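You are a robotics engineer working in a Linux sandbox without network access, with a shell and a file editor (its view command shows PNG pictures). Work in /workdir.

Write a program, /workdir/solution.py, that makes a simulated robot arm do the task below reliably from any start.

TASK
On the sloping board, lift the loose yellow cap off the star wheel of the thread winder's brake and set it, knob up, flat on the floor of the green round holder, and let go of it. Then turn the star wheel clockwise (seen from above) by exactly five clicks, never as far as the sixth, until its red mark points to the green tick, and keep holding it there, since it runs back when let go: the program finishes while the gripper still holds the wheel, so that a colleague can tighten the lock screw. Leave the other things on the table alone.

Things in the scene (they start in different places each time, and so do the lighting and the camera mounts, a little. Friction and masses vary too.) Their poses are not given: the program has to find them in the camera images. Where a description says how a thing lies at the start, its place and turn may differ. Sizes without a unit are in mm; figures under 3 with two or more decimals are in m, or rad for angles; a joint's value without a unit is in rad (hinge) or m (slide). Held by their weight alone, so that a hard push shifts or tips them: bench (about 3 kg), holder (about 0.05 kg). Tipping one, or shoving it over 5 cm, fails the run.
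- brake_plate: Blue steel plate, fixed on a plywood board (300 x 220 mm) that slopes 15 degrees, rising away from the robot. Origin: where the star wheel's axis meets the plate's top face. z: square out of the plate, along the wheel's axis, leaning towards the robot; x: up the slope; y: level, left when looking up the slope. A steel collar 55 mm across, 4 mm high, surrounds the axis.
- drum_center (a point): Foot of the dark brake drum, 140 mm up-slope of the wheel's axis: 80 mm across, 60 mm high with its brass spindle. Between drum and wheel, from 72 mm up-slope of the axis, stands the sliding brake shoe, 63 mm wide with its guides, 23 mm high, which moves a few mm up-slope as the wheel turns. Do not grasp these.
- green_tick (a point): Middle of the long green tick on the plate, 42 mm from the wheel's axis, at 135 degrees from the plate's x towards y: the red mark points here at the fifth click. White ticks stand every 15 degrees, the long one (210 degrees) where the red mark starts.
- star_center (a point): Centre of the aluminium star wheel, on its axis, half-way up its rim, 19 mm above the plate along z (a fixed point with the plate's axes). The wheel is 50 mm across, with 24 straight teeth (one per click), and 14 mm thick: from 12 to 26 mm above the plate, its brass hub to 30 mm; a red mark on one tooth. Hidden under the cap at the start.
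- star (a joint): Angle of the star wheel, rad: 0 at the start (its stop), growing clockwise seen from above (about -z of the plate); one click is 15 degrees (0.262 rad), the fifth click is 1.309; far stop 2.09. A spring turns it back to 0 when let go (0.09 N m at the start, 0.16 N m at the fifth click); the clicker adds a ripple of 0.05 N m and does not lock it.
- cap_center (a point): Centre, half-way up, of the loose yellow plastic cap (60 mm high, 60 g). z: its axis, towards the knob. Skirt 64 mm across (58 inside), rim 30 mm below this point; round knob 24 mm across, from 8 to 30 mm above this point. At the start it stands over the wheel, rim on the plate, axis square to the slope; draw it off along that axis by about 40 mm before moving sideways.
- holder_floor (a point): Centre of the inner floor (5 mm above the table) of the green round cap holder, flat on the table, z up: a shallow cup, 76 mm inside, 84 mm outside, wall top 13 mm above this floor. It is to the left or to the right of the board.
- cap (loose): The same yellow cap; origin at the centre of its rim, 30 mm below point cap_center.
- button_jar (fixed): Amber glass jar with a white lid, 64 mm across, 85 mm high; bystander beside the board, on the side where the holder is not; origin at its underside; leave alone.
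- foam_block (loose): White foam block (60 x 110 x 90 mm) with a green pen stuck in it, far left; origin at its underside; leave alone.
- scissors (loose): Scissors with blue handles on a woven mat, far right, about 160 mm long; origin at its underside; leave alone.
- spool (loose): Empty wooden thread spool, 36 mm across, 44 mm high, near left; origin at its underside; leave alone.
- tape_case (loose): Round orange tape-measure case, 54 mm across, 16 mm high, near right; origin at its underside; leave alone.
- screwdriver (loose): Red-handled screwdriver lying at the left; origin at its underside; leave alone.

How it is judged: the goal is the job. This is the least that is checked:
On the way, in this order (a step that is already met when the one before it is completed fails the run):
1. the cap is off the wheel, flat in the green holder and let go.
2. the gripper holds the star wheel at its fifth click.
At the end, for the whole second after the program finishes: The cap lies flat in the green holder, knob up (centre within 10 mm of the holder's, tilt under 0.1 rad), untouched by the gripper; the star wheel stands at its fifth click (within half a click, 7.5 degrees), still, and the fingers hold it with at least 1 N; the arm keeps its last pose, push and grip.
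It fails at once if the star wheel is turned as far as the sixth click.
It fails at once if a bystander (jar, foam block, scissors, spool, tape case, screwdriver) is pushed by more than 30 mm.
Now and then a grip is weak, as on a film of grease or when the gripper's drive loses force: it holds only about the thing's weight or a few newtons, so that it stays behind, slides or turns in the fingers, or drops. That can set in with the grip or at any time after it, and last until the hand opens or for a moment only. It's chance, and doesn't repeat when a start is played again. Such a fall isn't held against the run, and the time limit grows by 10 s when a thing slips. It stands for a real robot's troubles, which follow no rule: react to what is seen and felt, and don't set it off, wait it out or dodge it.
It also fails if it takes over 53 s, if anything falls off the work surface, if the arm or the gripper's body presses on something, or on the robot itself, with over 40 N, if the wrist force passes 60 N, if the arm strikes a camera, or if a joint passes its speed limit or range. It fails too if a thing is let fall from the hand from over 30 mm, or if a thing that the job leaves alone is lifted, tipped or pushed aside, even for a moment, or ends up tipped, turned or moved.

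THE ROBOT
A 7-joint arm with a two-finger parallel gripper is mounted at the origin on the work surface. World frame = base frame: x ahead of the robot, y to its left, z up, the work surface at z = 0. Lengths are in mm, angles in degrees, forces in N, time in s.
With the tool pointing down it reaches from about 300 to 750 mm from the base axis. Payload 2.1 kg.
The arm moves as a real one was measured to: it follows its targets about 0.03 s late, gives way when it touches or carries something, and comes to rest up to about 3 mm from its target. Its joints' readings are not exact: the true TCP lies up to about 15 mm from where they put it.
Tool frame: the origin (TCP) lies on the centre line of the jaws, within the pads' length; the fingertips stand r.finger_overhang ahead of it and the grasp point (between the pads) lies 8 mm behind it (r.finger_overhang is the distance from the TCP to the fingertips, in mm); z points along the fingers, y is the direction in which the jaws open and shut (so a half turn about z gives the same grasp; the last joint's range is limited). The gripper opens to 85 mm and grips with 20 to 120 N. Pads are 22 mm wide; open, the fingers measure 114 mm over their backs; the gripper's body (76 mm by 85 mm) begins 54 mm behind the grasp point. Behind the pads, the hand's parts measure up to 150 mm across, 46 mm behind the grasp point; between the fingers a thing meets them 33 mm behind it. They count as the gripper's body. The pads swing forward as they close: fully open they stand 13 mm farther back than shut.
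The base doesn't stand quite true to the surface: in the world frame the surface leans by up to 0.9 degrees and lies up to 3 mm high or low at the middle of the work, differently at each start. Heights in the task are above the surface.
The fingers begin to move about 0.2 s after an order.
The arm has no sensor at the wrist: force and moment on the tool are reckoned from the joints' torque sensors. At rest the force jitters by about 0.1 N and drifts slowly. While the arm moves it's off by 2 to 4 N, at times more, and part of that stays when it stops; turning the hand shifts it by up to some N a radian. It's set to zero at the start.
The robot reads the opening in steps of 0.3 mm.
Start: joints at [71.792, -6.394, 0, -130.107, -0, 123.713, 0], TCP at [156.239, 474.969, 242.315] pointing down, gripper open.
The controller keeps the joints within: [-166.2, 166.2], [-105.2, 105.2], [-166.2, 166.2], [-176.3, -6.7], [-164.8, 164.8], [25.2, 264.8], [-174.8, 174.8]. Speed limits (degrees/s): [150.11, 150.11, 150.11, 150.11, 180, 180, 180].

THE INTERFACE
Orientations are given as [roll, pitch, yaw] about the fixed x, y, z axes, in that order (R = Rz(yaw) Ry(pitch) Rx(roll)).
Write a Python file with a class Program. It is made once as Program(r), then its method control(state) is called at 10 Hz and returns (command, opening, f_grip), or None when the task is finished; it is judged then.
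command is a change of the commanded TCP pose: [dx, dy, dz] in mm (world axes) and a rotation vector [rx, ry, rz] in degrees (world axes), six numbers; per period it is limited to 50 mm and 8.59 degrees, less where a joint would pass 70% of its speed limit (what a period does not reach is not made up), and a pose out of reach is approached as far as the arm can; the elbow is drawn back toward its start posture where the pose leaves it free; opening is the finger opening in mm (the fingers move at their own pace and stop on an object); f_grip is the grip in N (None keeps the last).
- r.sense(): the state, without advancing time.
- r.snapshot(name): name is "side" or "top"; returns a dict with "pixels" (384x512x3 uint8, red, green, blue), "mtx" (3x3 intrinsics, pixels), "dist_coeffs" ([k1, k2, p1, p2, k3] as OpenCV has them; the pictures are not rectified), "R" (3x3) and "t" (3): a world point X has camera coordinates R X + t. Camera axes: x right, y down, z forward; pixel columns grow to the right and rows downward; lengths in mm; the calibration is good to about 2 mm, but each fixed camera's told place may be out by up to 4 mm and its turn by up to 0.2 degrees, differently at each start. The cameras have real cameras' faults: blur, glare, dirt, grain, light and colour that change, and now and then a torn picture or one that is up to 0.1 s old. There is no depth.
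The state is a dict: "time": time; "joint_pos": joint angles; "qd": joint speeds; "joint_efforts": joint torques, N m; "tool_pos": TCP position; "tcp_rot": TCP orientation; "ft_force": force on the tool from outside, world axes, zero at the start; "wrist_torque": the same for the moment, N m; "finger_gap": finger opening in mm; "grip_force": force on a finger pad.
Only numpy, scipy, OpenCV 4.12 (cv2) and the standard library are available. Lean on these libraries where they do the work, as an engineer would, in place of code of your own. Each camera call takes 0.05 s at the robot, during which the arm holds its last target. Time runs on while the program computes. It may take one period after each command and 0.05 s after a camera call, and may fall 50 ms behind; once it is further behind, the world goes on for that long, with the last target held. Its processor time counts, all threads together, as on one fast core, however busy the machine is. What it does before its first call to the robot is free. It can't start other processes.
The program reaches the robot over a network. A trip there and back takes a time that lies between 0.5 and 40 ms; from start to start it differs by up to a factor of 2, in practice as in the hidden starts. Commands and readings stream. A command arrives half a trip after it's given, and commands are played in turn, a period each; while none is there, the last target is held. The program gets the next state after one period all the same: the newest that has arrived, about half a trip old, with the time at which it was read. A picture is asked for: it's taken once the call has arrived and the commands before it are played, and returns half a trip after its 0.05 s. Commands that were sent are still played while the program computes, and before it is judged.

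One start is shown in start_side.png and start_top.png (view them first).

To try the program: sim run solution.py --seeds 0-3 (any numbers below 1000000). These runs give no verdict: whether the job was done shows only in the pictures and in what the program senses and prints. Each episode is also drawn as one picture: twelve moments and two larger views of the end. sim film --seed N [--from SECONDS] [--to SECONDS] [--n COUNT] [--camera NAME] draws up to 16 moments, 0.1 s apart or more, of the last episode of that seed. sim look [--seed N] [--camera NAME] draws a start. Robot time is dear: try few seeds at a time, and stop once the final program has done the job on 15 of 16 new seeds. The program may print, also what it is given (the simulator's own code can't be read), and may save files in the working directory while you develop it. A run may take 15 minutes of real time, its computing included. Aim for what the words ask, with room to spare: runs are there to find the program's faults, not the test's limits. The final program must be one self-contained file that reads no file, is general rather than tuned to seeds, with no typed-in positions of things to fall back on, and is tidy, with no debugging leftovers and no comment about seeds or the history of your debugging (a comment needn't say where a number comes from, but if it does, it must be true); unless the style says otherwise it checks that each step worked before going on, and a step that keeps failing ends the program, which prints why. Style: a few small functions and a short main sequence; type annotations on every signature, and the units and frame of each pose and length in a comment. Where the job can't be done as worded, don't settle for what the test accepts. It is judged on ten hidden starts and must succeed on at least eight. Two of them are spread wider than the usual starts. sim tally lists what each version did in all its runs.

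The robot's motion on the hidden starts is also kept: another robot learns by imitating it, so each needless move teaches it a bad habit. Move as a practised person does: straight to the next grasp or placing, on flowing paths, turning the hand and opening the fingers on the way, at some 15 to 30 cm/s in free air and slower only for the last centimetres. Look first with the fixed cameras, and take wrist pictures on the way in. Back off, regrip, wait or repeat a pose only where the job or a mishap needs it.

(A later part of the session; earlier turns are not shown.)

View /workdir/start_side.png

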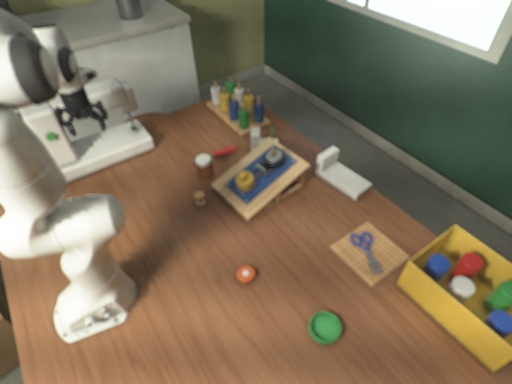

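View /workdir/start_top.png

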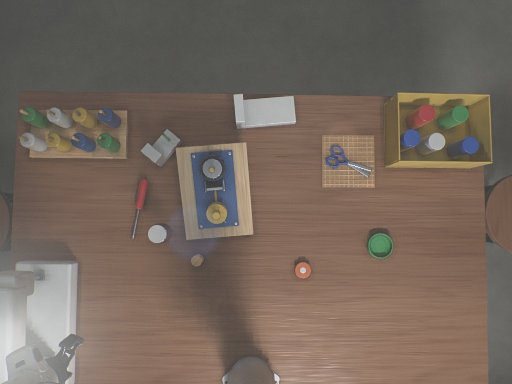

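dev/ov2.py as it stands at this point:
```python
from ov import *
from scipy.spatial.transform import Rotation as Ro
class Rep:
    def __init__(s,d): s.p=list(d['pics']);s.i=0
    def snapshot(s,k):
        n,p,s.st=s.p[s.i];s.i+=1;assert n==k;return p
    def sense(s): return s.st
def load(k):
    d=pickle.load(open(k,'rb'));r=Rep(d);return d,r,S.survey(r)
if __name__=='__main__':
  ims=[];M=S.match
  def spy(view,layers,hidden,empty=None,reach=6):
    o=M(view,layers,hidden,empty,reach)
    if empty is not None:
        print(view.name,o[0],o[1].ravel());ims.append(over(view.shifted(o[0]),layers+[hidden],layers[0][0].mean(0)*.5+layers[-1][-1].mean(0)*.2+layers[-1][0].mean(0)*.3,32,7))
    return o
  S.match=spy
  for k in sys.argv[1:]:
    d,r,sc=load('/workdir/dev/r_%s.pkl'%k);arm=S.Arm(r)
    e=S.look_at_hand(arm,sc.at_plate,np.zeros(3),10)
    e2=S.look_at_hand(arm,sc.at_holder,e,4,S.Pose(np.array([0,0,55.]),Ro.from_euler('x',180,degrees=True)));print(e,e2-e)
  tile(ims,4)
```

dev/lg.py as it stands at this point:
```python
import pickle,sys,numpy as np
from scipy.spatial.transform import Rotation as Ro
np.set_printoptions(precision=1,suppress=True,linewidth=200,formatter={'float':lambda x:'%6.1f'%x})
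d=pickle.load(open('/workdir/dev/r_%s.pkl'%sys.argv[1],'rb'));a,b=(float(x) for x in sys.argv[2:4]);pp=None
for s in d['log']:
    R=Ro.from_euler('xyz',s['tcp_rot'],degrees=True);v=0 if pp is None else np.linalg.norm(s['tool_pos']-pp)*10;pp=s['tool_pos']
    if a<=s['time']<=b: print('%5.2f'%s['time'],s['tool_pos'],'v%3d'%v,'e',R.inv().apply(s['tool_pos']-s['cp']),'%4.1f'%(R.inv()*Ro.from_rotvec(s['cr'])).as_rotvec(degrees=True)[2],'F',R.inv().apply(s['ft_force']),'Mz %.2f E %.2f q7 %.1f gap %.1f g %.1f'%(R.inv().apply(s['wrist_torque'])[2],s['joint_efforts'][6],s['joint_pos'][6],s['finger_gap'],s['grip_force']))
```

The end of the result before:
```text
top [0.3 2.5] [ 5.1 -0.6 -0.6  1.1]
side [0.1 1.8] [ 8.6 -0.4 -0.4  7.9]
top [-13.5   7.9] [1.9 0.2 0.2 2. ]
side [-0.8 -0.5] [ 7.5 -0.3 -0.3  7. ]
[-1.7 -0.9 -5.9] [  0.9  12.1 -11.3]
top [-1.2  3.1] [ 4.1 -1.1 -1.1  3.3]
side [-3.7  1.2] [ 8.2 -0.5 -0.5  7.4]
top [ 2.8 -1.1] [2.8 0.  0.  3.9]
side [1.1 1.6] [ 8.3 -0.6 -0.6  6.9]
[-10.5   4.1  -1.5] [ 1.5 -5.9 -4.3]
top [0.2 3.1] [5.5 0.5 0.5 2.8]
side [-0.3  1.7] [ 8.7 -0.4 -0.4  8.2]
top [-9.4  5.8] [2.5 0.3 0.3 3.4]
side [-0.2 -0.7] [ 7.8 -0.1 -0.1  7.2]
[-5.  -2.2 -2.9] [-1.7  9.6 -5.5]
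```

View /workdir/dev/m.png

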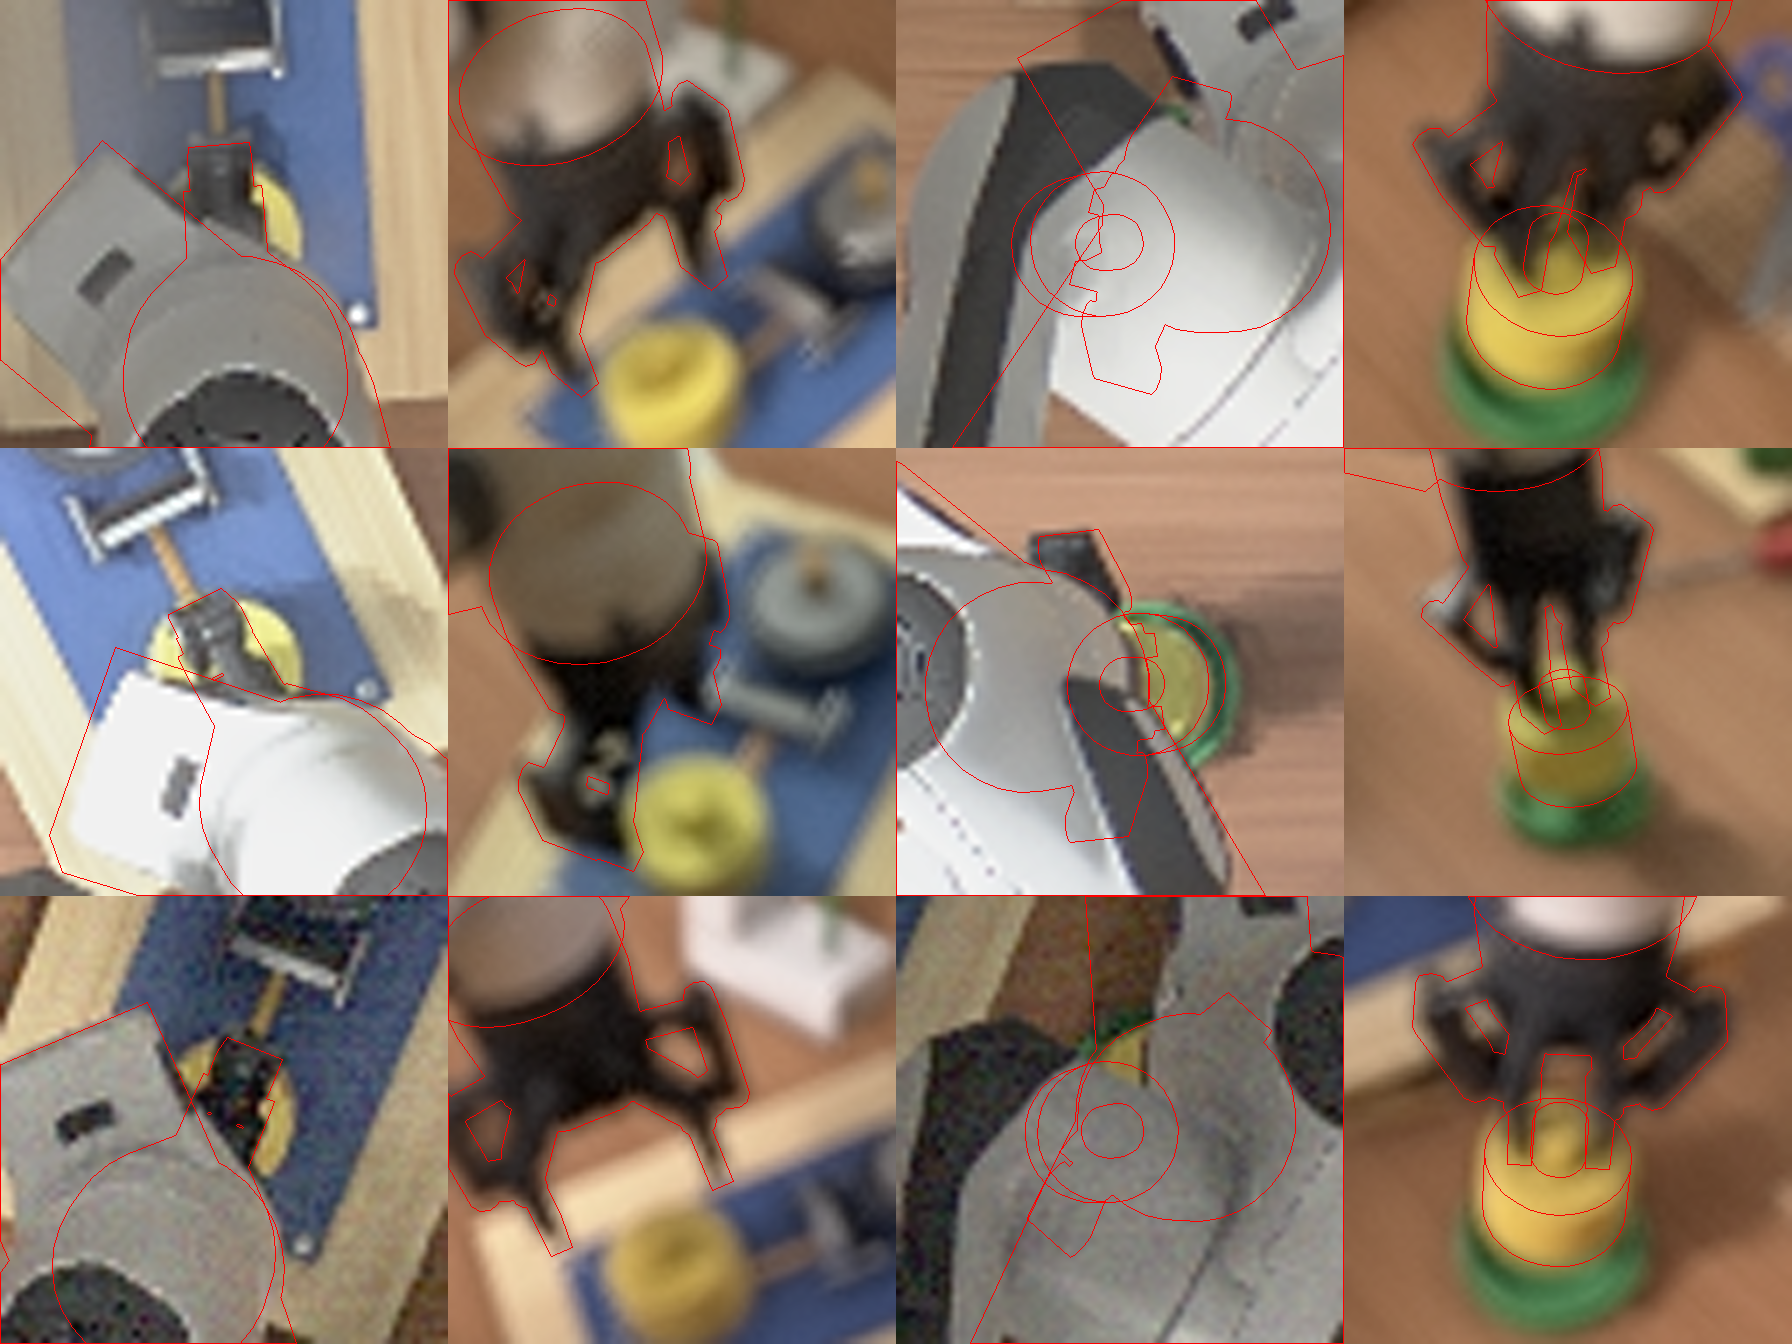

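```bash
cd /workdir/dev; cat > disc.py <<'E'
from ov2 import *
from dataclasses import replace
def tp(st): return S.Pose(st['tool_pos'],Ro.from_euler('xyz',st['tcp_rot'],degrees=True))
ims=[]
for k in sys.argv[1:]:
    d,r,sc=load('/workdir/dev/r_%s.pkl'%k)
    for n,p,st in d['pics'][3:9]:
        if n!='top': continue
        v=replace(sc.at_plate['top'],light=(p['pixels']/np.float32(255))**2.2);T=tp(st)
        T=S.Pose(T.p,T.rot*S.about_z(-st['joint_pos'][6]))
        L=[T.put([S.cylinder(37,-322,-322)])]
        s,w=S.match(v,L,[],None,8);print(k,T.p,s,w.ravel(),np.linalg.solve(v.gradient(L[0][0].mean(0))[:,:2],s))
        ims.append(over(v.shifted(s),L,L[0][0].mean(0),26,8))
        if len(ims)%4==3: ims.append(over(v,[],sc.plate.at([50,0,10]),26,8))
tile(ims,4)
E
python3 disc.py 1013 20117 11161
cat > shoe.py <<'E'
from ov2 import *
from dataclasses import replace
from scipy.ndimage import map_coordinates
ims=[]
for k in sys.argv[1:]:
    d,r,sc=load('/workdir/dev/r_%s.pkl'%k)
    v0=sc.at_plate['top'];v1=replace(v0,light=(np.mean([p['pixels'] for n,p,st in d['pics'][-4:-1]],0,dtype=np.float32)/255)**2.2)
    gx,gy=np.meshgrid(np.arange(125,35,-.2),np.arange(45,-45,-.2),indexing='ij')
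    u=v0.project(sc.plate.at(np.c_[gx.ravel(),gy.ravel(),gx.ravel()*0+20])).reshape(*gx.shape,2).astype(np.float32)
    for v in(v0,v1):
        im=cv2.remap(v.light,u,None,cv2.INTER_CUBIC).clip(0,1);ims.append((im**(1/2.2)*255).astype(np.uint8))
        print((im[130:330:5,130:320].mean((1,2))*100).round().astype(int))
tile(ims,4,'/workdir/dev/m2.png')
E
python3 shoe.py 1013 20117 11161
```

View /workdir/dev/m.png

View /workdir/dev/m2.png

```text
1013 [556.6   1.6 139.7] [0.3 0.2] [ 4.5 -0.6 -0.6  6.1] [-0.3 -0.7]
1013 [ 545.5 -298.7   95.1] [ 1.2 -0.5] [ 4.3 -0.6 -0.6  3.4] [ 1.  -2.7]
1013 [577.5   3.4  82.3] [1.  0.6] [ 4.  -1.  -1.   4.9] [-1.3 -2.2]
1013 [577.5   3.4  82.3] [1.1 0.7] [ 4.3 -0.9 -0.9  4.8] [-1.5 -2.5]
20117 [525.5 -43.8 140. ] [0.8 4.2] [1.1 0.1 0.1 4.3] [-9.  -1.5]
20117 [507.7 280.9  90.9] [-1.5 -0.5] [ 1.  -0.1 -0.1  2.5] [1.3 3.4]
20117 [552.6 -39.5  77.5] [1.9 4. ] [ 3.4 -0.4 -0.4  5.6] [-9.3 -4.1]
20117 [552.6 -39.4  77.5] [2.1 4. ] [ 4.1 -0.5 -0.5  5.7] [-9.4 -4.6]
11161 [521.1  21.3 139.7] [-1.3  1.2] [ 5.7 -0.4 -0.4  7.1] [-2.5  2.6]
11161 [ 536.2 -196.4   92. ] [ 2.8 -0.3] [3.5 0.3 0.3 3.9] [ 0.8 -6.3]
11161 [542.7  16.   78. ] [-0.8  0.9] [ 4.6 -0.1 -0.1  6.7] [-2.1  1.8]
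11161 [542.7  16.   78. ] [-1.   1.1] [ 6.  -0.2 -0.2  7.3] [-2.4  2.2]
[ 5  5  5  5  5  5  5  5  5  6  6  6  5  5  5  7 12 21 30 39 46 51 55 54 46 34 21 13 10 10 11 12 12 12 12 12 12 12 12 12]
[ 4  4  4  4  4  4  4  4  6 10 15 20 25 28 30 31 27 21 14  8  6  6  6  7  7  7  7  7  7  8  8  8  8  8  9  9  9 10 10 10]
[16 16 15 15 15 14 13 13 12 11  9  8  5  3  2  6 17 36 57 73 82 83 75 61 41 24 13 10 11 13 15 17 19 21 22 24 24 24 24 25]
[10  9  8  7  5  3  2  3  9 23 41 57 68 73 70 59 42 25 12  7  7  8  9 10 11 13 14 15 16 16 16 16 16 17 18 18 19 19 20 20]
[ 1  2  1  1  1  1  1  1  1  1  1  1  1  1  1  2  6 13 22 30 37 41 43 42 36 26 16  8  5  4  5  6  6  7  7  7  7  7  7  7]
[ 1  1  1  1  1  0  0  0  1  4  8 11 14 16 16 16 13  9  5  3  1  1  1  2  2  3  3  3  3  3  3  2  3  3  3  3  4  4  4  4]
```

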